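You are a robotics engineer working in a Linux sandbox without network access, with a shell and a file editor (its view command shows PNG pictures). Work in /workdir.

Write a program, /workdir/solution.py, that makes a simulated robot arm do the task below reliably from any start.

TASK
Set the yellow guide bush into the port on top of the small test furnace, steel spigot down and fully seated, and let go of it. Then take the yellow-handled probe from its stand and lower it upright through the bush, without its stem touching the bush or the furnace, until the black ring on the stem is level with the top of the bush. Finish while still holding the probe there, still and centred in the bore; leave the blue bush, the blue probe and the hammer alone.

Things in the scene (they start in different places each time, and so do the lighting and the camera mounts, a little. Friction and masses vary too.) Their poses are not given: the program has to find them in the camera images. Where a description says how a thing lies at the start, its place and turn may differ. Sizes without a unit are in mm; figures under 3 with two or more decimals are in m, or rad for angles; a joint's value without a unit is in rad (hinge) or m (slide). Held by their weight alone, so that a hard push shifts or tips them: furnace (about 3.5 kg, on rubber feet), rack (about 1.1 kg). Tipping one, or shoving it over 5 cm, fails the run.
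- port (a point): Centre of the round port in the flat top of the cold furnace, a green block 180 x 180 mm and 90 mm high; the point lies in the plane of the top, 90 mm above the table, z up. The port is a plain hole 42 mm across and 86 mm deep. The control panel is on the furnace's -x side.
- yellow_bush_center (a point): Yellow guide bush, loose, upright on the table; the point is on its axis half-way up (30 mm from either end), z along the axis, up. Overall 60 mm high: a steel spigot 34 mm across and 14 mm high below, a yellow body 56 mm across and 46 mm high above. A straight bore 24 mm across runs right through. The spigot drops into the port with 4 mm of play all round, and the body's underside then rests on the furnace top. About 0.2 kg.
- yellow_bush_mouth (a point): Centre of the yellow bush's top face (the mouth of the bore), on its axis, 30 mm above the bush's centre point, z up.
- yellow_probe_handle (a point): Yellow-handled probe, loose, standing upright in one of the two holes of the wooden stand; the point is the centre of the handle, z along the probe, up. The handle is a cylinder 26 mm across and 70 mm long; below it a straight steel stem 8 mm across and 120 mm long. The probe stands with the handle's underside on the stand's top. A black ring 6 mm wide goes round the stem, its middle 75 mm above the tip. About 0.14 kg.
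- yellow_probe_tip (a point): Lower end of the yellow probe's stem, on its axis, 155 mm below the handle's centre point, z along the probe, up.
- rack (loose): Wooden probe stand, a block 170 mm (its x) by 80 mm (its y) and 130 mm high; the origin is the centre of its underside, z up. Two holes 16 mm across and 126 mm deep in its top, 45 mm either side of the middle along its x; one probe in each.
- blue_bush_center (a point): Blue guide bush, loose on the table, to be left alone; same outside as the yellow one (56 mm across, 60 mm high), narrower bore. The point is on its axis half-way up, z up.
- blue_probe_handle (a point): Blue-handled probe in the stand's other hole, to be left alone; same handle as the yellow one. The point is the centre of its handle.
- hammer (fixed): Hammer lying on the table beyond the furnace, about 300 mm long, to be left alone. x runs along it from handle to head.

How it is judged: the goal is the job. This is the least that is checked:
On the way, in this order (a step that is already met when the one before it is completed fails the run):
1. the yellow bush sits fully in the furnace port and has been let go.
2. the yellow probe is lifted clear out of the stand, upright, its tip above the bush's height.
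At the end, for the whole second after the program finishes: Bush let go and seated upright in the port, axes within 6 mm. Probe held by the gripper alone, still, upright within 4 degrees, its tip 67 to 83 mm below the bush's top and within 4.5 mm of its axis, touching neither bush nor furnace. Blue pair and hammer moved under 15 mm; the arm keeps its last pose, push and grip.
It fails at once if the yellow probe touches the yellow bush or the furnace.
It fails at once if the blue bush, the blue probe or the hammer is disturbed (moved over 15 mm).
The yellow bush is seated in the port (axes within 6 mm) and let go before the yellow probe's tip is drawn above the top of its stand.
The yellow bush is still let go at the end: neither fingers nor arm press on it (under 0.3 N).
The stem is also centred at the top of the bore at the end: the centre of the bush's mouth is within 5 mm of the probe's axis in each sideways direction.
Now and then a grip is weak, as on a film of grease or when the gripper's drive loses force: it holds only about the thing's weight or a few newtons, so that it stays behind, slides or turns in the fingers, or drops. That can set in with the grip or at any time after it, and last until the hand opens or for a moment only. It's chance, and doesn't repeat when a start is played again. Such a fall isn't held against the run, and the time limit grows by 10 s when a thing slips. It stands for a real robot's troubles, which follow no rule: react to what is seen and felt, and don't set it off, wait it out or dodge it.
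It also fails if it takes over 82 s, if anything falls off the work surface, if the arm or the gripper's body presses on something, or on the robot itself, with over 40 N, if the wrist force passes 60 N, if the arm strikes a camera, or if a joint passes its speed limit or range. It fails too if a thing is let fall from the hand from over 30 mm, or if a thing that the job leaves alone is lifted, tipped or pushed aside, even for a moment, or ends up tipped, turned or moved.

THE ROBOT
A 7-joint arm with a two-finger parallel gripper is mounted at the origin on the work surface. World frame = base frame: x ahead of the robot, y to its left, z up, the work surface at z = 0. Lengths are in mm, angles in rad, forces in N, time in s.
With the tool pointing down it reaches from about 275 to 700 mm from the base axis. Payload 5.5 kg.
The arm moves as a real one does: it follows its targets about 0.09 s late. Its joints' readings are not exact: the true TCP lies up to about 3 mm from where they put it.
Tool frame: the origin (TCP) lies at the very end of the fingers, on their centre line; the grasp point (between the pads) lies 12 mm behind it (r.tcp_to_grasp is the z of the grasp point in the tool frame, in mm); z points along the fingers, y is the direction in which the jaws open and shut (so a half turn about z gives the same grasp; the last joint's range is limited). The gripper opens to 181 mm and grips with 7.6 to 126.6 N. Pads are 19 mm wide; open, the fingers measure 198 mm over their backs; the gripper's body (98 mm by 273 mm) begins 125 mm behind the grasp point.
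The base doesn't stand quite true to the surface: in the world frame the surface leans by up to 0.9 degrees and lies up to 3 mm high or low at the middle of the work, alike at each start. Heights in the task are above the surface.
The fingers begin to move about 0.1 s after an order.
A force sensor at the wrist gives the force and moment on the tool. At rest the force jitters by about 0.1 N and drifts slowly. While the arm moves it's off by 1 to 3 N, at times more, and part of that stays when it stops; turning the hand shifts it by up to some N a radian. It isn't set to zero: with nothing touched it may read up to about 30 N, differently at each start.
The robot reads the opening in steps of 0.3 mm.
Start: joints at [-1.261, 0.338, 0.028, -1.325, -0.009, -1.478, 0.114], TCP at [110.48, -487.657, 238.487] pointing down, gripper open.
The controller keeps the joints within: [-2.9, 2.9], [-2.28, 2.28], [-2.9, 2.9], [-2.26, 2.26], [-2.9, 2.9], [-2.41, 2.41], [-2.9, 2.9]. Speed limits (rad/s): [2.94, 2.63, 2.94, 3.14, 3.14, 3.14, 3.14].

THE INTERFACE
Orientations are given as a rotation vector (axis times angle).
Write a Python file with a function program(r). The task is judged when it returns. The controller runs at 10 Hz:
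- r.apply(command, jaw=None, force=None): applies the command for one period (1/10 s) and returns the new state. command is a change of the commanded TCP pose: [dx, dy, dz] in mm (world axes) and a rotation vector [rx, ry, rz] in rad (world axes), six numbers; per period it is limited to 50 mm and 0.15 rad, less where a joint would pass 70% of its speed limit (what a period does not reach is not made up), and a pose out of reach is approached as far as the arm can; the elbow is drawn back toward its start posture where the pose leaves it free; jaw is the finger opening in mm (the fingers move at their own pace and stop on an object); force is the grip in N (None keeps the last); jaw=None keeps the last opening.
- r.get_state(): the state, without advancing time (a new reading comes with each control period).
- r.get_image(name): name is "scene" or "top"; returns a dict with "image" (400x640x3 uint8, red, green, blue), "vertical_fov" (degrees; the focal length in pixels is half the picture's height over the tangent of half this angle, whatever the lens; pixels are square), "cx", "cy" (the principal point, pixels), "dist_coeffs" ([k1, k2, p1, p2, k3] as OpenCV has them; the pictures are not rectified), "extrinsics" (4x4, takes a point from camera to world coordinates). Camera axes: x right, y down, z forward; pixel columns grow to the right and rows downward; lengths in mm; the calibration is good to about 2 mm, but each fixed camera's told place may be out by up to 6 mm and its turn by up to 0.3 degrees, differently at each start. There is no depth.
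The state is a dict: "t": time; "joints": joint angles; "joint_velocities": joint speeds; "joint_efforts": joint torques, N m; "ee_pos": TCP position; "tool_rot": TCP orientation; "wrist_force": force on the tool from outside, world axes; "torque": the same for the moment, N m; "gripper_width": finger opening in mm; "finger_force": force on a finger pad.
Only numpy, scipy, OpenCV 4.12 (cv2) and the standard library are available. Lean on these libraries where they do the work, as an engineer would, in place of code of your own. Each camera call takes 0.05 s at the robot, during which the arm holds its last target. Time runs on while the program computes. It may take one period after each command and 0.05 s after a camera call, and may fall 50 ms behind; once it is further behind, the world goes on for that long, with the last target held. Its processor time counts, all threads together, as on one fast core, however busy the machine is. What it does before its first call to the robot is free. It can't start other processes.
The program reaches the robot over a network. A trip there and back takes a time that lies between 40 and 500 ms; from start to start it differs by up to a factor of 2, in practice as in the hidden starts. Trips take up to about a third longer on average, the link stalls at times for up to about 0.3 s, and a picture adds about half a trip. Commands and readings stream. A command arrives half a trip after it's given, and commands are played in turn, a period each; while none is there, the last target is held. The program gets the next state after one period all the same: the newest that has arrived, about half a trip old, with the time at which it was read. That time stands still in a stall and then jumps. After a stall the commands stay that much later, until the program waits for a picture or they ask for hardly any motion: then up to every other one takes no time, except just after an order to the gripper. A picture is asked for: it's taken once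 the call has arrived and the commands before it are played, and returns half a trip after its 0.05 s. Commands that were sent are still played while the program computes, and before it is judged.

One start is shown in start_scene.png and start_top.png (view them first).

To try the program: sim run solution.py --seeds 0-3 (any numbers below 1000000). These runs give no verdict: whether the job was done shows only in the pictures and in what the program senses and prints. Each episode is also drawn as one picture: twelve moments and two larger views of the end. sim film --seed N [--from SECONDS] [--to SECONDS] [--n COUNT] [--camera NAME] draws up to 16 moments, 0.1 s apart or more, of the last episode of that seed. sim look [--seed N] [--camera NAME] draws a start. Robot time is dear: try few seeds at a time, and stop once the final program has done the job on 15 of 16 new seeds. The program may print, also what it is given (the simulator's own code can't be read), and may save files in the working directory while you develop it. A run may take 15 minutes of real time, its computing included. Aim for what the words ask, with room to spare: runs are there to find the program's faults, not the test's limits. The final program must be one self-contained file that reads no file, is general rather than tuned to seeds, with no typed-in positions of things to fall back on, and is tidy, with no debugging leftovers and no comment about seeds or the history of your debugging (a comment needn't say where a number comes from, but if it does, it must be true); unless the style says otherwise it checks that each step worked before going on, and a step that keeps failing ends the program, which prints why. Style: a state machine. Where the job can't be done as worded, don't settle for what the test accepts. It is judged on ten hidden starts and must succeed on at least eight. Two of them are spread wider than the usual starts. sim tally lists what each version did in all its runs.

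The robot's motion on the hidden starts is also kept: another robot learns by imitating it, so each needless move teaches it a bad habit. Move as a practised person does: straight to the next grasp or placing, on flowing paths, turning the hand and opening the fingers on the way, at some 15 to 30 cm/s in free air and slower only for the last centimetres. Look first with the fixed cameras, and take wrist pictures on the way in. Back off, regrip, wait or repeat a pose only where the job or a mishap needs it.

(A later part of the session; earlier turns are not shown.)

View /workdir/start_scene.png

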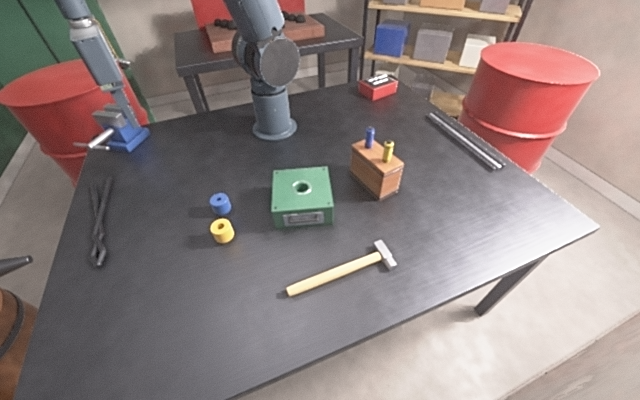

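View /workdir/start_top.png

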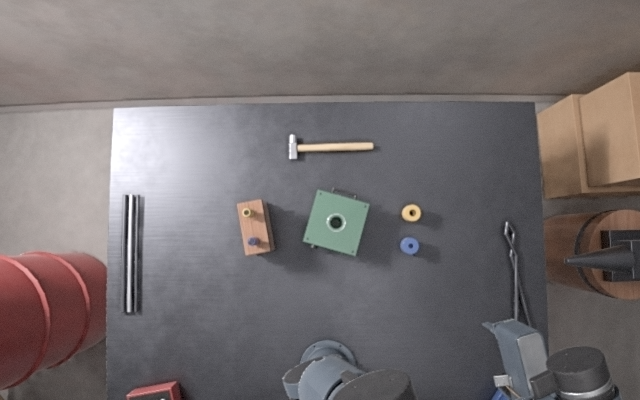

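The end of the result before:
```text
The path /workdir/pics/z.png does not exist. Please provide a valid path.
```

```bash
cd /workdir; cat > col.py <<'E'
import pickle,cv2,glob,numpy as np
fs=sorted(glob.glob('data/g*.pkl'),key=lambda f:int(f.split('/g')[1].split('_')[0]))
D=[pickle.load(open(f,'rb')) for f in fs]
rows=[]
for d in D:
    row=[]
    for n,sl in (('top',np.s_[110:300,160:500]),('scene',np.s_[105:350,150:470])):
        im=d[n][0]['image']; hsv=cv2.cvtColor(im,cv2.COLOR_RGB2HSV)
        m=np.zeros(im.shape[:2],np.uint8); m[sl]=cv2.inRange(hsv,(4,45,70),(36,255,255))[sl]
        k,l,st,c=cv2.connectedComponentsWithStats(m)
        o=[i for i in np.argsort(-st[:,4])[1:] if st[i,4]>150]
        print(n,[(int(st[i,4]),np.median(hsv[l==i],0).astype(int).tolist()) for i in o],end=' ')
        g=np.zeros(im.shape[:2],np.uint8); g[sl]=cv2.inRange(hsv,(100,70,70),(130,255,255))[sl]
        print('blue',(g>0).sum(),np.median(hsv[g>0],0))
        b=min(o,key=lambda i:max(st[i,2:4]))
        x,y=c[b].astype(int); row.append(cv2.resize(im[y-16:y+16,x-16:x+16],None,fx=8,fy=8,interpolation=0))
        x,y=c[o[0]].astype(int); y-=12*(n=='scene'); row.append(cv2.resize(im[y-32:y+32,x-28:x+28],None,fx=4,fy=4,interpolation=0))
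    rows.append(np.hstack(row))
cv2.imwrite('pics/z.png',np.hstack([np.vstack(rows[:6]),np.vstack(rows[6:])])[...,::-1])
E
python3 col.py
```

View /workdir/pics/z.png

```text
top [(1611, [11, 83, 197]), (736, [13, 60, 211]), (360, [21, 77, 205])] blue 62 [112.   76.5 153. ]
scene [(2245, [12, 82, 103]), (816, [15, 61, 223]), (603, [23, 114, 192]), (252, [17, 72, 200])] blue 506 [110.  102.5 126. ]
top [(1510, [10, 85, 174]), (408, [16, 58, 199]), (313, [22, 73, 215])] blue 206 [111.   87.5 182. ]
scene [(1847, [15, 84, 236]), (553, [29, 79, 249]), (455, [19, 84, 175])] blue 656 [108. 100. 234.]
top [(1533, [11, 84, 205]), (681, [14, 58, 217]), (334, [17, 83, 188])] blue 186 [112.  80. 154.]
scene [(2008, [13, 110, 125]), (626, [21, 103, 225]), (590, [18, 66, 231]), (262, [16, 81, 177])] blue 484 [111.   98.5 145. ]
top [(1603, [12, 75, 187]), (640, [16, 56, 206]), (338, [22, 75, 209])] blue 260 [111.  89. 172.]
scene [(1913, [12, 94, 199]), (601, [27, 94, 247]), (387, [16, 84, 162]), (183, [17, 51, 124])] blue 538 [110. 102. 198.]
top [(1448, [12, 69, 202]), (729, [15, 60, 215]), (323, [17, 76, 205])] blue 236 [111.   87.  164.5]
scene [(1887, [13, 89, 113]), (822, [19, 67, 243]), (412, [21, 118, 206]), (316, [17, 81, 196])] blue 616 [110. 106. 163.]
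top [(1488, [11, 75, 199]), (730, [14, 63, 182]), (329, [19, 77, 191])] blue 183 [110.  81. 158.]
scene [(2036, [12, 82, 118]), (1327, [18, 71, 232]), (644, [17, 81, 162]), (477, [21, 113, 184])] blue 572 [109.  104.  163.5]
top [(1520, [11, 80, 170]), (706, [13, 62, 198]), (375, [18, 87, 192])] blue 192 [111.   84.5 166. ]
scene [(2279, [13, 97, 122]), (578, [24, 103, 239]), (515, [18, 85, 183]), (428, [15, 67, 165])] blue 548 [110.  91. 206.]
top [(1737, [11, 85, 166]), (775, [13, 59, 200]), (352, [18, 78, 198])] blue 24 [112.   82.5 118. ]
scene [(1615, [9, 62, 125]), (831, [14, 70, 171]), (605, [20, 117, 174]), (285, [13, 82, 143])] blue 280 [111.   94.  152.5]
top [(1571, [11, 75, 204]), (755, [14, 59, 224]), (354, [21, 77, 222])] blue 81 [111.  72. 180.]
scene [(1672, [13, 65, 103]), (1210, [17, 71, 207]), (649, [17, 76, 103]), (491, [23, 122, 183])] blue 374 [110.  94. 116.]
top [(1399, [10, 70, 197]), (769, [14, 59, 195]), (327, [19, 75, 202])] blue 198 [112.  79. 171.]
scene [(1707, [11, 61, 127]), (981, [17, 72, 207]), (478, [20, 117, 167])] blue 447 [111. 100. 129.]
top [(1562, [12, 84, 190]), (741, [14, 64, 203]), (357, [19, 82, 192])] blue 219 [111.  87. 162.]
scene [(2309, [13, 109, 148]), (574, [23, 104, 228]), (438, [17, 84, 171]), (404, [16, 59, 153])] blue 606 [111. 102. 193.]
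top [(1474, [10, 80, 183]), (747, [14, 63, 182]), (352, [22, 81, 188])] blue 201 [111.  87. 155.]
scene [(2385, [11, 79, 116]), (1154, [16, 78, 196]), (685, [24, 114, 189])] blue 477 [110. 101. 135.]
```

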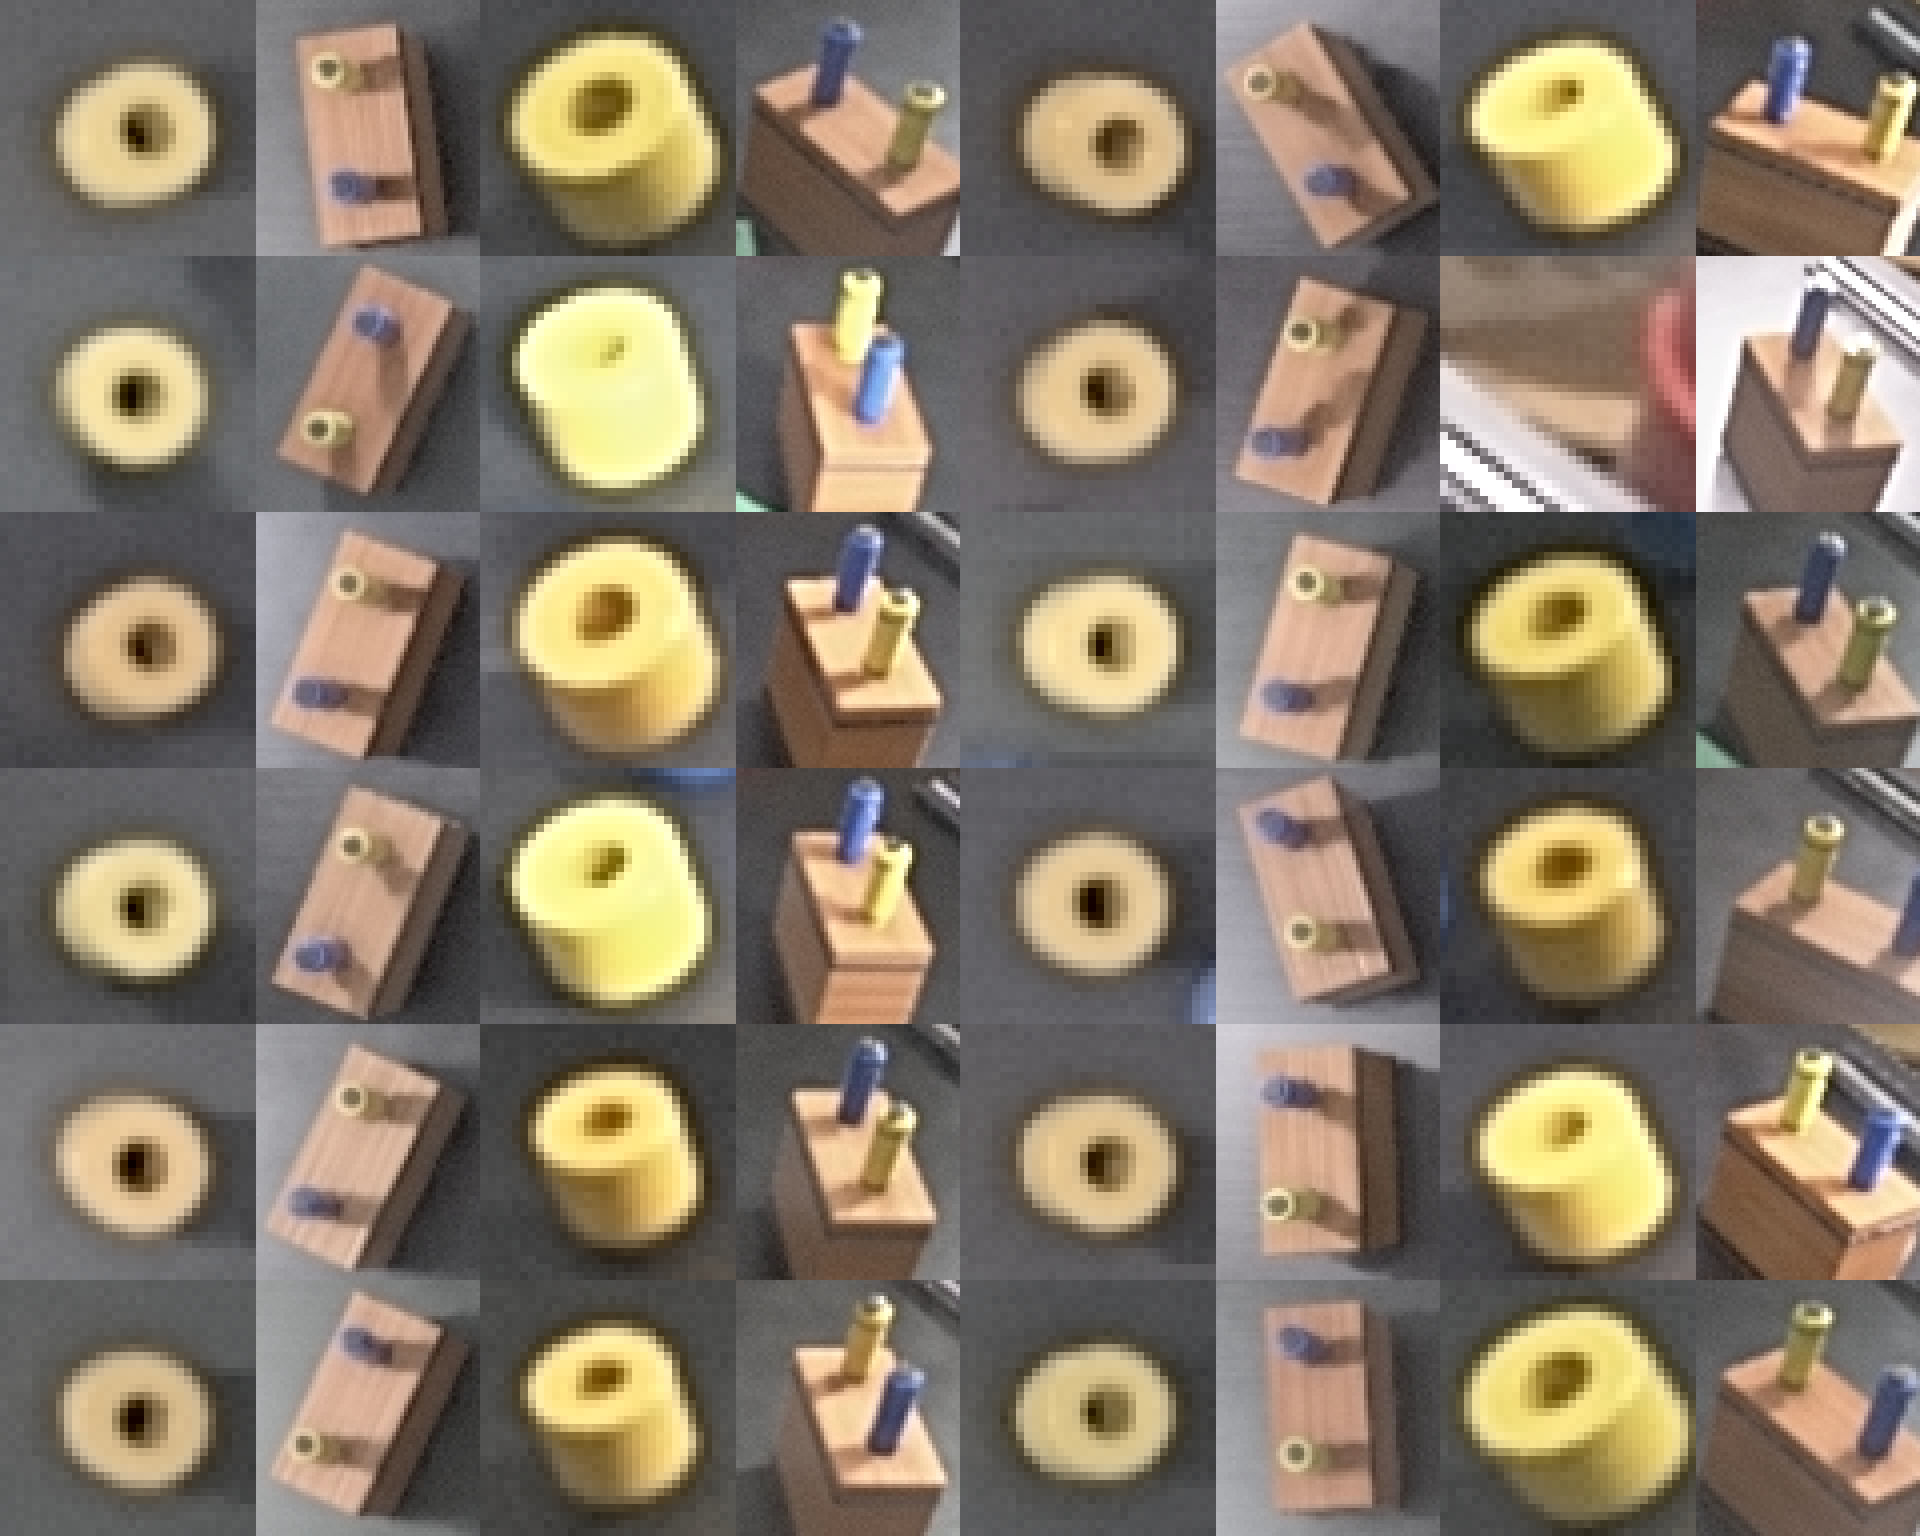

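```bash
cd /workdir; cat > vis.py <<'E'
import cv2
import numpy as np
from scipy import ndimage
from scipy.optimize import least_squares
from scipy.spatial.transform import Rotation

UP = np.array([0.0, 0.0, 1.0])
FURNACE_SIDE, FURNACE_HEIGHT = 180.0, 90.0
BUSH_RADIUS, BUSH_HEIGHT, BUSH_BODY, SPIGOT = 28.0, 60.0, 46.0, 14.0
RACK_SIZE, RACK_HEIGHT, RACK_HOLE = (170.0, 80.0), 130.0, 45.0
HANDLE_RADIUS, HANDLE_LENGTH, STEM_LENGTH, RING_HEIGHT = 13.0, 70.0, 120.0, 75.0

def unit(v):
    return v / np.linalg.norm(v, axis=-1, keepdims=True)

def heading(angle):
    return np.array([np.cos(angle), np.sin(angle), 0.0])

class View:
    def __init__(self, name, shot):
        self.name = name
        self.rgb = shot["image"].astype(np.float32)
        self.hsv = cv2.cvtColor(shot["image"], cv2.COLOR_RGB2HSV)
        red, green, blue = cv2.split(self.rgb)
        self.grey = cv2.cvtColor(self.rgb, cv2.COLOR_RGB2GRAY)
        self.yellow = np.minimum(red, green) - blue
        self.green = green - np.maximum(red, blue)
        self.blue = blue - red
        self.wood = red - green
        self.focal = len(self.rgb) / 2 / np.tan(np.radians(shot["vertical_fov"]) / 2)
        self.matrix = np.array([[self.focal, 0, shot["cx"]], [0, self.focal, shot["cy"]], [0, 0, 1]])
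        self.distortion = np.asarray(shot["dist_coeffs"], float)
        pose = np.asarray(shot["extrinsics"], float)
        self.axes, self.eye = pose[:3, :3], pose[:3, 3]

    def project(self, points):
        local = (np.reshape(points, (-1, 3)) - self.eye) @ self.axes
        pixels = cv2.projectPoints(local, np.zeros(3), np.zeros(3), self.matrix, self.distortion)[0]
        return pixels.reshape(np.shape(points)[:-1] + (2,))

    def on_plane(self, pixels, z):
        flat = cv2.undistortPoints(np.reshape(pixels, (-1, 1, 2)).astype(float), self.matrix, self.distortion)[:, 0]
        rays = np.c_[flat, np.ones(len(flat))] @ self.axes.T
        points = self.eye + rays * (z - self.eye[2]) / rays[:, 2:]
        return points.reshape(np.shape(pixels)[:-1] + (3,))

    def across(self, point):
        ray = unit(point - self.eye)
        side = unit(np.cross(self.axes[:, 1], ray))
        return np.array([side, np.cross(ray, side)])

def sample(image, pixels):
    return cv2.remap(image, np.asarray(pixels, np.float32), None, cv2.INTER_CUBIC, borderMode=cv2.BORDER_REPLICATE)

def blobs(view, low, high, z, opening):
    mask = cv2.inRange(view.hsv, low, high)
    cv2.drawContours(mask, cv2.findContours(mask, cv2.RETR_EXTERNAL, cv2.CHAIN_APPROX_SIMPLE)[0], -1, 255, -1)
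    mask = cv2.morphologyEx(mask, cv2.MORPH_OPEN, cv2.getStructuringElement(cv2.MORPH_ELLIPSE, (opening, opening)))
    found = []
    for contour in cv2.findContours(mask, cv2.RETR_EXTERNAL, cv2.CHAIN_APPROX_SIMPLE)[0]:
        xy, (a, b), angle = cv2.minAreaRect(view.on_plane(contour[:, 0], z)[:, :2].astype(np.float32))
        if xy[0] > 100 and 200 < np.hypot(*xy) < 820:
            found.append((np.r_[xy, z], np.array([max(a, b), min(a, b)]), np.radians(angle + 90 * (a < b))))
    return found

def best_blob(view, colour, z, size, opening=3):
    f = blobs(view, *colour, z, opening)
    b = min(f, key=lambda b: np.abs(b[1] - size).sum())
    return b

GREEN = (50, 25, 60), (92, 255, 255)
WARM = (4, 42, 70), (36, 255, 255)
YELLOW = (15, 45, 70), (36, 255, 255)
BLUE = (100, 50, 60), (125, 255, 255)

def cylinder_outline(view, top, axis, radius, length):
    a = unit(np.cross(axis, [0.6, 0.8, 0.1])); b = np.cross(axis, a)
    t = np.linspace(0, 2 * np.pi, 48, endpoint=False)[:, None]
    rim = top + radius * (np.cos(t) * a + np.sin(t) * b)
    return hull_outline(view, np.vstack([rim, rim - length * axis]))

def hull_outline(view, corners):
    pixels = view.project(corners)
    order = cv2.convexHull(pixels.astype(np.float32), returnPoints=False)[:, 0]
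    order = np.r_[order, order[0]]
    sides = np.diff(pixels[order], axis=0)
    run = np.r_[0, np.cumsum(np.linalg.norm(sides, axis=1))]
    at = np.arange(0.5, run[-1], 1.0)
    points = np.stack([np.interp(at, run, c) for c in corners[order].T], axis=1)
    normals = unit(sides[np.searchsorted(run, at) - 1])[:, ::-1] * [1, -1]
    return points, normals

def edges(view, colour, pixels, normals, reach, sharp):
    step = 0.25
    t = np.arange(-reach, reach + step / 2, step)
    line = pixels[:, None] + t[:, None] * normals[:, None]
    half = 0.5 * normals[:, None]
    image = view.grey if sharp else colour
    slope = sample(image, line - half) - sample(image, line + half)
    if sharp: slope = np.abs(slope)
    peak = slope.max(axis=1, keepdims=True)
    k = slope.argmax(axis=1)
    w = np.maximum(slope - 0.6 * peak, 0) * (np.abs(t - t[k, None]) <= 1.5) + 1e-9
    offset = w @ t / w.sum(axis=1)
    edge = pixels + offset[:, None] * normals
    inside, outside = sample(colour, np.stack([edge - 2 * normals, edge + 2 * normals]))
    level = np.percentile(inside, 75)
    good = (k > 0) & (k < len(t) - 1) & (inside > 0.5 * level) & (peak[:, 0] > (12 if sharp else 2))
    if not sharp: good &= outside < 0.6 * inside
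    return edge, good

def fit_outline(view, colour, outline, centre, turn=False, dbg=None):
    points, normals = outline
    basis = view.across(centre) if not turn else np.eye(3)[:2]
    def place(x):
        spin = Rotation.from_rotvec(UP * x[3] / 100 * turn)
        return view.project(centre + spin.apply(points - centre) + x[:2] @ basis) + x[2] * normals
    x = np.zeros(4)
    for reach, sharp in ((5, False), (3, False), (1.5, True), (1.25, True)):
        edge, good = edges(view, colour, place(x), normals, reach, sharp)
        def misfit(x):
            return np.r_[((place(x) - edge) * normals).sum(axis=1)[good], x[2], x[3] / 100]
        x = least_squares(misfit, x, loss="cauchy", f_scale=0.3 if sharp else 1, xtol=1e-3, ftol=1e-3).x
    if dbg is not None: dbg.append((place(x), edge, good))
    return centre + x[:2] @ basis, x[3] / 100, x[2], good.mean(), np.median(np.abs(misfit(x)))

def rectangle(centre, size, yaw):
    return centre + np.array([[1, 1], [1, -1], [-1, -1], [-1, 1]]) * np.array(size) / 2 @ [heading(yaw), heading(yaw + np.pi / 2)]
E
cat > t1.py <<'E'
from vis import *
import pickle,glob,time
np.set_printoptions(precision=2,suppress=True,linewidth=200)
fs=sorted(glob.glob('data/g*.pkl'),key=lambda f:int(f.split('/g')[1].split('_')[0]))
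R=[];rows=[]
for f in fs:
    d=pickle.load(open(f,'rb')); t0=time.process_time()
    T,S=View('top',d['top'][0]),View('scene',d['scene'][0])
    fu=best_blob(T,GREEN,90,(180,180)); bu=best_blob(T,YELLOW,40,(60,56)); bl=best_blob(T,BLUE,40,(60,56)); ra=best_blob(T,WARM,130,(170,85),13)
    print(f,fu[1],bu[1],bl[1],ra[1]); res=[];row=[]
    for V in T,S:
        dbg=[]
        F=fit_outline(V,V.green,hull_outline(V,rectangle(fu[0],(180,180),fu[2])),fu[0],True,dbg)
        o=[F]
        for b,c in ((bu,V.yellow),(bl,V.blue)):
            m=b[0]+20*UP
            B=fit_outline(V,c,cylinder_outline(V,m,UP,28,46),m,dbg=dbg)
            o.append((V.on_plane(V.project(B[0]),60),)+B[1:])
        o.append(fit_outline(V,V.wood,hull_outline(V,rectangle(ra[0],RACK_SIZE,ra[2])),ra[0],True,dbg))
        print('  ',*[np.r_[a[0][:2],np.degrees(a[1]),a[2:]] for a in o]); res.append([a[0] for a in o])
        for k in (0,1,3):
            p,e,g=dbg[k]; c=p.mean(0).astype(int); h=16 if k==1 else 40; z=320//(2*h)
            im=cv2.resize(V.rgb[c[1]-h:c[1]+h,c[0]-h:c[0]+h].astype(np.uint8),None,fx=z,fy=z,interpolation=cv2.INTER_CUBIC)
            for q in p: cv2.circle(im,tuple(((q-c+h+.5)*z).astype(int)),1,(255,0,0),-1)
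            for q in e[g]: cv2.circle(im,tuple(((q-c+h+.5)*z).astype(int)),1,(0,0,255),-1)
            row.append(im)
    rows.append(np.hstack(row))
    res=np.array(res); R.append(res); print('   diff',*(res[1]-res[0])[:,:2],time.process_time()-t0)
cv2.imwrite('pics/z.png',np.vstack([rows[i] for i in (0,1,3,7)])[...,::-1])
print(np.diff(np.array(R),axis=1).mean(0))
E
python3 t1.py
```

View /workdir/pics/z.png

```text
data/g0_464166.pkl [196.36 193.6 ] [77.54 68.34] [69.33 51.17] [183.32 105.6 ]
   [638.86  81.58   0.36   0.43   1.     0.13] [ 594.35 -329.87    0.      0.09    1.      0.08] [ 432.67 -333.27    0.     -0.37    0.71    0.15] [567.78 310.88  -0.23   0.3    0.99   0.08]
   [624.77  83.76   0.61   0.81   1.     0.12] [ 584.64 -332.97    0.      0.01    0.8     0.09] [ 421.13 -336.65    0.     -0.12    0.68    0.16] [549.65 317.51  -0.43   0.64   0.81   0.09]
   diff [-14.1    2.18] [-9.71 -3.1 ] [-11.54  -3.37] [-18.14   6.63] 0.13497766999999994
data/g1_446602.pkl [195.03 191.98] [70.03 62.5 ] [66.64 65.64] [177.1  105.33]
   [603.89  97.83   2.49   0.18   0.98   0.08] [ 459.7  -227.33    0.      0.18    0.91    0.09] [ 562.9  -271.21    0.     -0.17    0.95    0.11] [508.23 306.35   0.04   0.26   1.     0.09]
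   [617.21  85.48   2.86   1.76   0.65   0.08] [ 470.37 -236.92    0.      0.55    1.      0.09] [ 572.87 -281.72    0.     -0.15    1.      0.12] [512.05 297.41   0.19   0.62   0.58   0.05]
   diff [ 13.32 -12.35] [10.67 -9.59] [  9.97 -10.51] [ 3.82 -8.94] 0.1303485820000001
data/g2_458017.pkl [196.01 193.82] [74.87 65.39] [74.09 59.58] [176.28 109.45]
   [523.17 -88.71  -0.01   0.19   0.97   0.09] [ 642.34 -283.75    0.      0.16    1.      0.1 ] [ 417.7  -299.18    0.     -0.11    0.89    0.12] [534.41 383.17  -0.49   0.25   0.98   0.16]
   [517.06 -85.67   0.45   0.31   1.     0.15] [ 636.4  -279.54    0.     -0.03    0.86    0.1 ] [ 415.25 -295.07    0.     -0.14    0.87    0.12] [561.85 374.42  -0.73   0.71   0.53   0.13]
   diff [-6.12  3.04] [-5.94  4.2 ] [-2.45  4.12] [27.44 -8.75] 0.1082597380000001
data/g3_456580.pkl [193.37 192.3 ] [77.86 62.96] [75.77 66.72] [179.48 109.19]
   [509.22 -53.62   0.06   0.27   1.     0.09] [ 517.69 -303.14    0.      0.19    0.93    0.1 ] [ 424.28 -259.07    0.     -0.07    0.98    0.08] [473.48 375.94  -0.14   0.33   1.     0.08]
   [517.51 -52.9    0.61   1.99   0.55   0.11] [ 521.15 -306.99    0.      0.34    1.      0.08] [ 425.51 -263.11    0.     -0.14    0.88    0.12] [465.94 377.39   0.47   0.64   0.8    0.07]
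   diff [8.28 0.72] [ 3.46 -3.84] [ 1.23 -4.04] [-7.54  1.45] 0.11194093699999996
data/g4_471044.pkl [194.23 193.36] [73.54 62.39] [75.41 60.73] [173.11 107.21]
   [576.82   6.52   0.52   0.34   1.     0.1 ] [ 376.53 -256.67    0.      0.04    1.      0.08] [ 645.11 -337.18    0.     -0.14    0.93    0.11] [546.44 358.71  -0.69   0.23   0.95   0.13]
   [575.91  10.77   0.99   0.42   1.     0.06] [ 380.66 -251.38    0.      0.23    0.82    0.07] [ 647.66 -331.31    0.     -0.33    0.73    0.13] [541.97 363.    -0.31   0.54   0.91   0.08]
   diff [-0.91  4.26] [4.13 5.29] [2.55 5.88] [-4.47  4.29] 0.11012095399999988
data/g5_447649.pkl [196.4  191.54] [69.03 67.96] [71.25 60.42] [174.56 109.61]
   [603.03  -5.93   0.71   0.15   1.     0.12] [ 396.74 -235.47    0.      0.07    1.      0.05] [ 608.27 -296.61    0.     -0.26    0.98    0.09] [572.07 367.18   0.79   0.17   0.95   0.17]
   [599.6   -3.6    1.21   0.64   1.     0.1 ] [ 395.79 -237.09    0.      0.18    0.82    0.08] [ 610.62 -297.38    0.     -0.23    0.72    0.14] [565.75 370.83   1.23  -0.46   0.61   0.08]
   diff [-3.43  2.33] [-0.96 -1.63] [ 2.36 -0.77] [-6.32  3.65] 0.10690499300000011
data/g6_456955.pkl [190.87 190.52] [78.01 66.03] [71.45 64.19] [183.07 105.48]
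   [466.32  83.77   0.05   0.27   0.99   0.1 ] [ 381.24 -427.96    0.      0.05    1.      0.06] [ 602.81 -273.56    0.     -0.11    0.89    0.11] [516.38 384.92   1.07   0.23   0.93   0.07]
   [459.83  82.17   0.87   1.69   0.64   0.07] [ 377.7  -427.15    0.      0.15    1.      0.12] [ 595.63 -272.84    0.     -0.34    0.78    0.11] [497.21 391.18   2.06   0.69   0.76   0.09]
   diff [-6.48 -1.6 ] [-3.53  0.8 ] [-7.19  0.72] [-19.16   6.26] 0.10691874599999984
data/g7_483740.pkl [190.19 189.17] [70.36 66.46] [51.76 51.29] [179.54 119.45]
   [477.06  75.17  -0.31   0.24   0.98   0.12] [ 572.95 -332.94    0.      0.11    1.      0.09] [ 456.53 -243.84    0.     -0.3     0.69    0.12] [509.98 415.86  -0.01   0.34   0.95   0.14]
   [476.83  79.15   0.01   0.39   0.82   0.12] [ 577.54 -329.41    0.      0.14    0.7     0.11] [ 460.25 -239.14    0.     -0.13    0.69    0.18] [514.2  420.42   0.48   0.17   0.62   0.13]
   diff [-0.23  3.98] [4.59 3.53] [3.72 4.69] [4.22 4.56] 0.10704712000000005
data/g8_478566.pkl [199.   196.14] [51.05 39.6 ] [70.52 52.  ] [176.21 110.23]
   [570.02 133.31  -0.06   0.33   0.98   0.11] [627.72 386.99   0.    -3.8    0.61   0.27] [ 408.98 -305.81    0.     -0.35    0.89    0.1 ] [566.56 351.76  -0.53   0.3    0.99   0.12]
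   [575.34 133.73   0.3    0.26   0.98   0.09] [630.17 367.21   0.     0.1    0.25   0.07] [ 420.25 -302.81    0.     -0.08    0.72    0.12] [570.11 351.72  -0.38   0.35   0.78   0.08]
   diff [5.32 0.42] [  2.45 -19.78] [11.27  3.  ] [ 3.55 -0.03] 0.11098345399999987
data/g9_443442.pkl [193.15 189.25] [69.09 65.02] [68.75 64.84] [182.68 102.52]
   [483.34 127.24  -0.41   0.29   0.98   0.17] [ 467.08 -215.53    0.      0.13    1.      0.08] [ 419.27 -289.87    0.     -0.17    1.      0.08] [585.12 379.77  -0.07   0.21   0.99   0.11]
   [477.5  134.64  -0.36   0.68   0.99   0.09] [ 464.34 -210.77    0.      0.09    0.75    0.09] [ 416.3  -285.31    0.     -0.14    0.75    0.14] [579.95 390.58   0.09   0.46   0.87   0.1 ]
   diff [-5.84  7.4 ] [-2.74  4.77] [-2.96  4.56] [-5.17 10.81] 0.10589133600000022
data/g10_453535.pkl [190.39 187.63] [55.4 39.1] [71.11 64.15] [173.13 112.91]
   [422.1   93.95   0.06   0.21   0.98   0.15] [425.03 481.18   0.     2.61   0.52   0.22] [ 568.82 -338.11    0.     -0.09    0.95    0.08] [479.04 450.77   1.96   0.49   0.62   0.11]
   [423.27  92.04   0.29   0.51   1.     0.09] [394.2  531.64   0.     0.41   0.26   0.13] [ 574.44 -339.84    0.     -0.28    0.81    0.14] [460.43 437.31   2.52  -2.05   0.47   0.12]
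   diff [ 1.17 -1.91] [-30.83  50.46] [ 5.61 -1.72] [-18.61 -13.46] 0.11580232399999968
data/g11_483381.pkl [191.38 190.2 ] [74.23 72.63] [71.17 56.16] [179.1 107. ]
   [506.23 -58.25  -0.28   0.02   0.98   0.13] [ 555.5  -408.62    0.      0.13    1.      0.09] [ 421.03 -345.64    0.     -0.22    1.      0.12] [603.42 347.25  -0.18   0.1    0.72   0.07]
   [507.18 -53.59  -0.02   0.34   1.     0.12] [ 561.75 -404.81    0.      0.07    0.83    0.09] [ 426.69 -342.38    0.     -0.14    0.7     0.14] [598.89 356.91   0.12   0.5    0.84   0.08]
   diff [0.96 4.66] [6.24 3.82] [5.67 3.26] [-4.52  9.66] 0.1110303290000001
[[[-0.67  1.09  0.  ]
  [-1.85  2.91  0.  ]
  [ 1.52  0.48  0.  ]
  [-3.74  1.34  0.  ]]]
```

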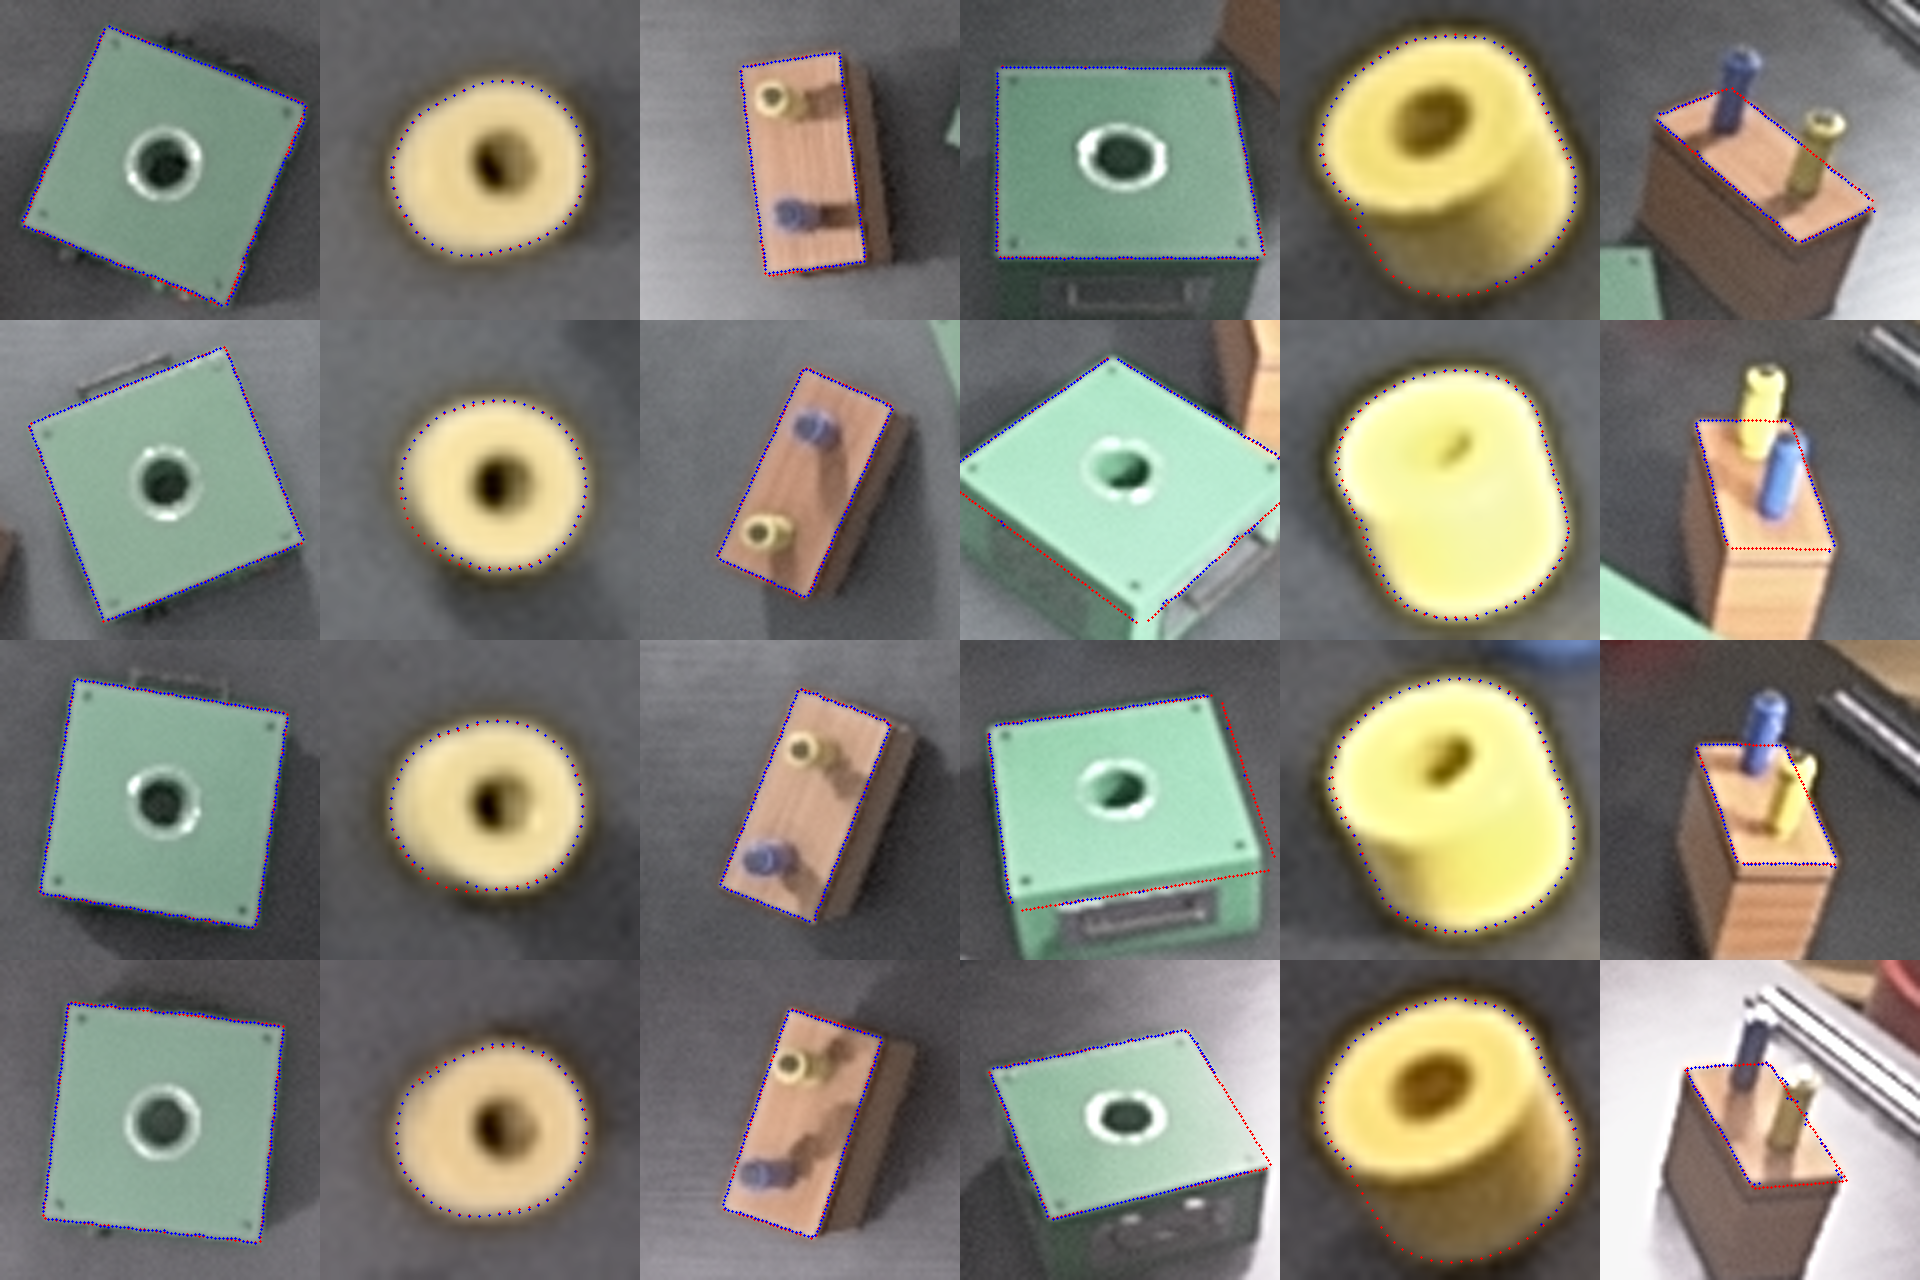

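```bash
cd /workdir; python3 - <<'E'
s=open('vis.py').read()
a=s.index('def edges'); b=s.index('def rectangle')
s=s[:a]+'''def slope(image, pixels, normals, half=0.5):
    return sample(image, pixels - half * normals) - sample(image, pixels + half * normals)

def fit_outline(view, colour, outline, centre, turn=False, dbg=None, reach=8):
    points, normals = outline
    shifts = np.mgrid[-reach:reach + 1, -reach:reach + 1].reshape(2, -1).T
    tried = view.project(points) + shifts[:, None]
    score = np.minimum(np.abs(slope(view.grey, tried, normals, 0.75)), 40)
    score += np.clip(slope(colour, tried, normals, 2.0), -30, 30)
    x = np.r_[shifts[score.mean(axis=1).argmax()], 0.0, 0.0]
    basis = view.across(centre)
    basis = np.linalg.solve(view.project(centre + basis) - view.project(centre), basis)
    def place(x):
        spin = Rotation.from_rotvec(UP * x[3] / 100 * turn)
        return view.project(centre + spin.apply(points - centre) + x[:2] @ basis) + x[2] * normals
    t = np.linspace(-1.75, 1.75, 15)
    for _ in range(3):
        pixels = place(x)
        steep = np.abs(slope(view.grey, pixels + t[:, None, None] * normals, normals))
        weight = np.maximum(steep - 0.7 * steep.max(axis=0), 1e-9)
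        offset = t @ weight / weight.sum(axis=0)
        edge = pixels + offset[:, None] * normals
        inside = sample(colour, [edge - 2 * normals])[0]
        good = (np.abs(offset) < 1.25) & (steep.max(axis=0) > 10) & (inside > max(0.4 * np.percentile(inside, 75), 6))
        def misfit(x):
            return np.r_[((place(x) - edge) * normals).sum(axis=1)[good], x[2], x[3] / 100]
        x = least_squares(misfit, x, loss="cauchy", f_scale=0.3, xtol=1e-3, ftol=1e-3).x
    if dbg is not None: dbg.append((place(x), edge, good))
    return centre + x[:2] @ basis, x[3] / 100, x[2], good.mean(), np.median(np.abs(misfit(x)))

'''+s[b:]
open('vis.py','w').write(s)
t=open('t1.py').read()
t=t.replace("(60,56)","(72,65)").replace("        print('  ',*[np","        o=[(V.on_plane(V.project(a[0]),z),)+a[1:] for a,z in zip(o,(90,60,60,130))]\n        print('  ',*[np")
open('t1.py','w').write(t)
E
python3 t1.py | grep -v data/
cat > arm.py <<'E'

PERIOD = 0.1
CRUISE, ACCELERATION = 280.0, 700.0

def tool_rotation(jaw_angle, up=UP):
    y = heading(jaw_angle)
    x = unit(np.cross(y, -up))
    return Rotation.from_matrix(np.c_[x, np.cross(-up, x), -up])

def rounded_path(corners, radius):
    points = [corners[0]]
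    t = np.linspace(0, 1, 24)[:, None]
    for i in range(1, len(corners) - 1):
        before, corner, after = corners[i - 1:i + 2]
        ends = []
        for other, share in ((before, 0.5), (after, 0.5)):
            length = np.linalg.norm(other - corner)
            ends.append(corner + (other - corner) * min(share, radius / max(length, 1e-6)))
        points.extend((1 - t) ** 2 * ends[0] + 2 * t * (1 - t) * corner + t ** 2 * ends[1])
    points = np.array(points + [corners[-1]])
    run = np.r_[0, np.cumsum(np.linalg.norm(np.diff(points, axis=0), axis=1) + 1e-6)]
    even = np.linspace(0, run[-1], int(run[-1] / 2) + 5)
    return np.stack([np.interp(even, run, c) for c in points.T], axis=1), even

class Arm:
    def __init__(self, robot):
        self.robot = robot
        self.state = robot.get_state()
        self.target = np.array(self.state["ee_pos"], float)
        self.target_rotation = self.rotation
    @property
    def tcp(self): return np.array(self.state["ee_pos"], float)
    @property
    def rotation(self): return Rotation.from_rotvec(self.state["tool_rot"])
    def step(self, position=None, rotation=None, jaw=None, force=None):
        position = self.target if position is None else position
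        rotation = self.target_rotation if rotation is None else rotation
        turn = (rotation * self.target_rotation.inv()).as_rotvec()
        self.state = self.robot.apply(np.r_[position - self.target, turn], jaw=jaw, force=force)
        self.target, self.target_rotation = position, rotation
    def move(self, waypoints, rotation=None, jaw=None, creep=(0.0, CRUISE), stop=None):
        path, run = rounded_path(np.array([self.target, *waypoints]), 70.0)
        bend = np.linalg.norm(np.gradient(np.gradient(path, run, axis=0), run, axis=0), axis=1)
        limit = np.minimum(CRUISE, np.sqrt(1.5 * ACCELERATION / np.maximum(bend, 1e-6)))
        last = run > run[-1] - creep[0]
        limit[last] = np.minimum(limit[last], creep[1])
        limit[[0, -1]] = 0
        speed = np.sqrt((limit ** 2 + 2 * ACCELERATION * np.abs(run - run[:, None])).min(axis=1))
        clock = np.r_[0, np.cumsum(2 * np.diff(run) / (speed[1:] + speed[:-1]))]
        first = self.target_rotation
        turn = np.zeros(3) if rotation is None else (rotation * first.inv()).as_rotvec()
        steps = int(np.ceil(max(clock[-1] / PERIOD, np.linalg.norm(turn) / 0.06)))
        for share in np.arange(1, steps + 1) / steps:
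            position = np.array([np.interp(share * clock[-1], clock, c) for c in path.T])
            turned = np.clip((share - 0.1) / 0.7, 0, 1)
            self.step(position, Rotation.from_rotvec(turn * turned ** 2 * (3 - 2 * turned)) * first, jaw)
            jaw = None
            if stop is not None and stop():
                return False
        return True
E
cat > rec.py <<'E'

_program = program
class _Rec:
    def __init__(s, r): s.r=r; s.log=[]; s.tcp_to_grasp=r.tcp_to_grasp
    def get_state(s): x=s.r.get_state(); s.log.append(('state',x)); return x
    def apply(s,c,jaw=None,force=None): x=s.r.apply(c,jaw=jaw,force=force); s.log.append(('apply',x,np.array(c),jaw,force)); return x
    def get_image(s,n): x=s.r.get_image(n); s.log.append(('image',s.r.get_state(),n,x)); return x
def program(r):
    import pickle
    q=_Rec(r)
    try: _program(q)
    finally:
        k=int([e for e in q.log if e[0]=='image' and e[2]=='top'][0][3]['extrinsics'][0][3]*1000)
        pickle.dump(q.log,open('data/r%d.pkl'%k,'wb')); print('log',k)
E
cat > ex.py <<'E'
def program(r):
    np.set_printoptions(precision=2,suppress=True)
    A=Arm(r); print(r.tcp_to_grasp)
    def look():
        return View('top',r.get_image('top')),View('scene',r.get_image('scene'))
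    def wait(n,**k):
        A.step(**k)
        for _ in range(n): A.step()
    T,S=look()
    fu=best_blob(T,GREEN,90,(190,190)); bu=best_blob(T,YELLOW,40,(72,65)); ra=best_blob(T,WARM,130,(180,105),13)
    def both(f,z): 
        p=[V.on_plane(V.project(f(V)[0]),z) for V in (T,S)]; return .6*p[0]+.4*p[1], .4*(p[1]-p[0])
    port,e=both(lambda V:fit_outline(V,V.green,hull_outline(V,rectangle(fu[0],(180,180),fu[2])),fu[0],True),90)
    m=bu[0]+20*UP
    bush,_=both(lambda V:fit_outline(V,V.yellow,cylinder_outline(V,m,UP,28,46),m),60)
    rk=fit_outline(T,T.wood,hull_outline(T,rectangle(ra[0],RACK_SIZE,ra[2])),ra[0],True)
    c=T.on_plane(T.project(rk[0]),130)
    hs=np.array([c+s*45*heading(ra[2]+rk[1])+60*UP for s in (1,-1)])
    probe=hs[sample(T.blue,[T.project(hs)])[0].argmin()]+e
    d=S.eye-port; rot=tool_rotation(np.arctan2(d[1],d[0])+np.pi)
    g=bush-34*UP
    A.move([g+100*UP,g],rot,jaw=90,creep=(20,80)); wait(2); look()
    wait(10,jaw=0,force=40); look()
    h=port+UP*(26+15)
    A.move([g+130*UP,h+30*UP,h]); wait(3); look()
    f0=A.state['wrist_force'][2]
    A.move([h-36*UP],creep=(40,15),stop=lambda:A.state['wrist_force'][2]-f0>5); wait(3); look()
    wait(6,jaw=80)
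    p=probe-35*UP
    A.move([A.target+150*UP,p+100*UP,p],creep=(20,80)); wait(2); look()
    wait(10,jaw=0,force=40); look()
    h=port+UP*(46+145+20)
    A.move([p+170*UP,h+25*UP,h]); wait(3); look()
E
cat vis.py arm.py ex.py rec.py > run_ex.py; sim run run_ex.py --seeds 4-5
```

```text
   [638.82  81.6    0.33   0.44   0.99   0.12] [ 594.33 -329.86    0.      0.1     1.      0.08] [ 432.76 -333.      0.     -0.31    0.79    0.12] [567.77 310.89  -0.23   0.28   1.     0.09]
   [624.66  83.85   0.63   0.59   1.     0.11] [ 584.52 -332.95    0.     -0.01    0.96    0.1 ] [ 421.09 -336.63    0.     -0.13    0.86    0.17] [549.27 317.4   -0.42   0.38   0.86   0.1 ]
   diff [-14.16   2.24] [-9.81 -3.09] [-11.66  -3.63] [-18.5    6.52] 0.11033058700000009
   [603.87  97.82   2.48   0.16   1.     0.08] [ 459.7  -227.31    0.      0.2     0.91    0.1 ] [ 562.87 -271.19    0.     -0.16    0.95    0.11] [508.23 306.34   0.04   0.24   1.     0.1 ]
   [611.24  88.54   2.79   0.86   0.8    0.07] [ 470.37 -236.92    0.      0.55    1.      0.1 ] [ 572.88 -281.74    0.     -0.14    1.      0.13] [511.47 297.66   0.28   0.67   0.63   0.06]
   diff [ 7.37 -9.29] [10.66 -9.61] [ 10.01 -10.55] [ 3.25 -8.68] 0.10048557400000013
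   [523.14 -88.72  -0.     0.19   0.97   0.08] [ 642.31 -283.74    0.      0.17    1.      0.1 ] [ 417.82 -299.2     0.     -0.14    0.96    0.14] [534.41 383.09  -0.52   0.21   0.98   0.19]
   [517.04 -85.62   0.48   0.22   1.     0.16] [ 636.39 -279.58    0.     -0.03    0.99    0.1 ] [ 415.27 -295.04    0.     -0.14    0.9     0.12] [520.9  388.9   -0.57   0.54   0.86   0.09]
   diff [-6.1   3.09] [-5.91  4.16] [-2.55  4.16] [-13.51   5.82] 0.08473627299999986
   [509.22 -53.62   0.07   0.27   1.     0.09] [ 517.75 -303.13    0.      0.19    0.96    0.11] [ 424.29 -259.09    0.     -0.08    1.      0.09] [473.52 375.91  -0.15   0.29   1.     0.09]
   [509.57 -55.97   0.68   0.51   1.     0.07] [ 521.16 -306.99    0.      0.34    1.      0.09] [ 425.48 -263.08    0.     -0.14    0.96    0.13] [465.88 377.38   0.52   0.54   0.83   0.07]
   diff [ 0.36 -2.36] [ 3.41 -3.86] [ 1.19 -3.99] [-7.64  1.47] 0.0879432990000002
   [576.83   6.51   0.52   0.34   1.     0.1 ] [ 376.56 -256.66    0.      0.05    1.      0.07] [ 645.12 -337.15    0.     -0.14    0.96    0.11] [546.56 358.64  -0.7    0.19   0.99   0.16]
   [575.88  10.78   1.     0.37   1.     0.07] [ 380.69 -251.38    0.      0.23    0.98    0.08] [ 647.69 -331.34    0.     -0.32    0.8     0.15] [541.76 363.13  -0.36   0.4    0.91   0.08]
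   diff [-0.95  4.28] [4.12 5.29] [2.58 5.81] [-4.8   4.49] 0.08701925799999999
   [603.02  -5.94   0.7    0.15   1.     0.12] [ 396.78 -235.44    0.      0.07    1.      0.05] [ 608.24 -296.6     0.     -0.26    1.      0.1 ] [572.01 367.21   0.81   0.14   0.97   0.18]
   [599.57  -3.59   1.21   0.6    1.     0.1 ] [ 395.78 -237.11    0.      0.18    0.99    0.09] [ 610.56 -297.41    0.     -0.24    0.74    0.14] [561.56 376.65   0.99   0.5    0.84   0.08]
   diff [-3.45  2.35] [-1.   -1.67] [ 2.32 -0.8 ] [-10.45   9.44] 0.08818903799999989
   [466.3   83.74   0.05   0.27   1.     0.11] [ 381.25 -427.94    0.      0.05    1.      0.07] [ 602.76 -273.48    0.     -0.1     0.89    0.11] [516.37 384.88   1.03   0.19   0.98   0.08]
   [453.51  85.41   0.64   0.48   0.94   0.08] [ 377.69 -427.13    0.      0.15    1.      0.12] [ 595.56 -272.85    0.     -0.36    0.85    0.14] [498.11 391.71   2.02   0.54   0.79   0.08]
   diff [-12.79   1.67] [-3.56  0.81] [-7.2   0.63] [-18.26   6.83] 0.08810963599999999
   [477.07  75.16  -0.33   0.24   1.     0.13] [ 572.91 -332.93    0.      0.12    1.      0.09] [ 456.55 -243.78    0.     -0.31    0.85    0.14] [510.05 415.83  -0.04   0.3    0.97   0.13]
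   [476.81  79.15   0.04   0.34   0.84   0.11] [ 577.6  -329.43    0.      0.15    0.84    0.11] [ 459.75 -239.      0.     -0.21    0.7     0.2 ] [507.23 422.39   0.49   0.05   0.81   0.14]
   diff [-0.25  4.  ] [4.69 3.51] [3.2  4.78] [-2.82  6.55] 0.08524458699999982
   [570.   133.28  -0.06   0.34   1.     0.11] [ 488.93 -353.41    0.      0.14    1.      0.08] [ 408.87 -306.08    0.     -0.4     0.93    0.17] [566.56 351.74  -0.52   0.26   1.     0.12]
   [575.42 133.71   0.29   0.39   1.     0.1 ] [ 499.28 -350.69    0.      0.15    0.93    0.1 ] [ 420.07 -302.73    0.     -0.1     0.78    0.14] [570.03 351.77  -0.46   0.3    0.81   0.09]
   diff [5.41 0.43] [10.34  2.72] [11.19  3.35] [3.47 0.03] 0.0891461469999999
   [483.32 127.24  -0.42   0.29   0.98   0.17] [ 467.09 -215.5     0.      0.14    1.      0.08] [ 419.28 -289.79    0.     -0.16    0.98    0.08] [585.15 379.7   -0.03   0.16   0.98   0.12]
   [477.43 134.71  -0.35   0.53   1.     0.1 ] [ 464.39 -210.8     0.      0.1     0.89    0.1 ] [ 416.27 -285.31    0.     -0.14    0.82    0.15] [579.85 390.43  -0.     0.23   0.9    0.15]
   diff [-5.89  7.47] [-2.7   4.71] [-3.01  4.48] [-5.3  10.73] 0.08426895300000004
   [422.09  93.95   0.06   0.22   1.     0.16] [ 417.99 -355.77    0.      0.05    1.      0.09] [ 568.82 -338.12    0.     -0.09    0.96    0.06] [479.12 450.69   1.91   0.42   0.64   0.12]
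   [423.27  92.07   0.27   0.54   1.     0.1 ] [ 423.66 -357.34    0.      0.22    0.99    0.1 ] [ 574.34 -339.78    0.     -0.3     0.88    0.13] [474.18 451.42   2.35   0.52   0.85   0.11]
   diff [ 1.18 -1.88] [ 5.66 -1.57] [ 5.51 -1.67] [-4.94  0.74] 0.08492510100000006
   [506.18 -58.28  -0.27   0.03   1.     0.13] [ 555.47 -408.62    0.      0.14    1.      0.09] [ 421.05 -345.63    0.     -0.22    1.      0.12] [603.43 347.08  -0.16   0.03   0.79   0.07]
   [507.18 -53.59  -0.02   0.33   1.     0.12] [ 561.71 -404.82    0.      0.06    0.98    0.09] [ 426.72 -342.29    0.     -0.15    0.77    0.16] [598.57 356.75   0.16   0.29   0.86   0.08]
   diff [1.   4.69] [6.24 3.8 ] [5.67 3.34] [-4.86  9.68] 0.08269054199999992
[[[-2.36  1.39  0.  ]
  [ 1.85  0.43  0.  ]
  [ 1.44  0.49  0.  ]
  [-7.03  4.47  0.  ]]]
seed 4: ran (20.65 s, 0.07 s of it while the program computed)
  peaks (forces smoothed over 0.04 s; joint_speed as a share of its limit): {'wrist_N': 38.51, 'joint_speed': 0.41}
  printed:
    -11.5
    log 447649
seed 5: ran (20.96 s, 0.07 s of it while the program computed)
  peaks (forces smoothed over 0.04 s; joint_speed as a share of its limit): {'wrist_N': 56.53, 'joint_speed': 0.3}
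  printed:
    -11.5
    log 456580
seed 4 drawn, picture: /workdir/pics/film_14_4.png
seed 5 drawn, picture: /workdir/pics/film_14_5.png
2 run
```

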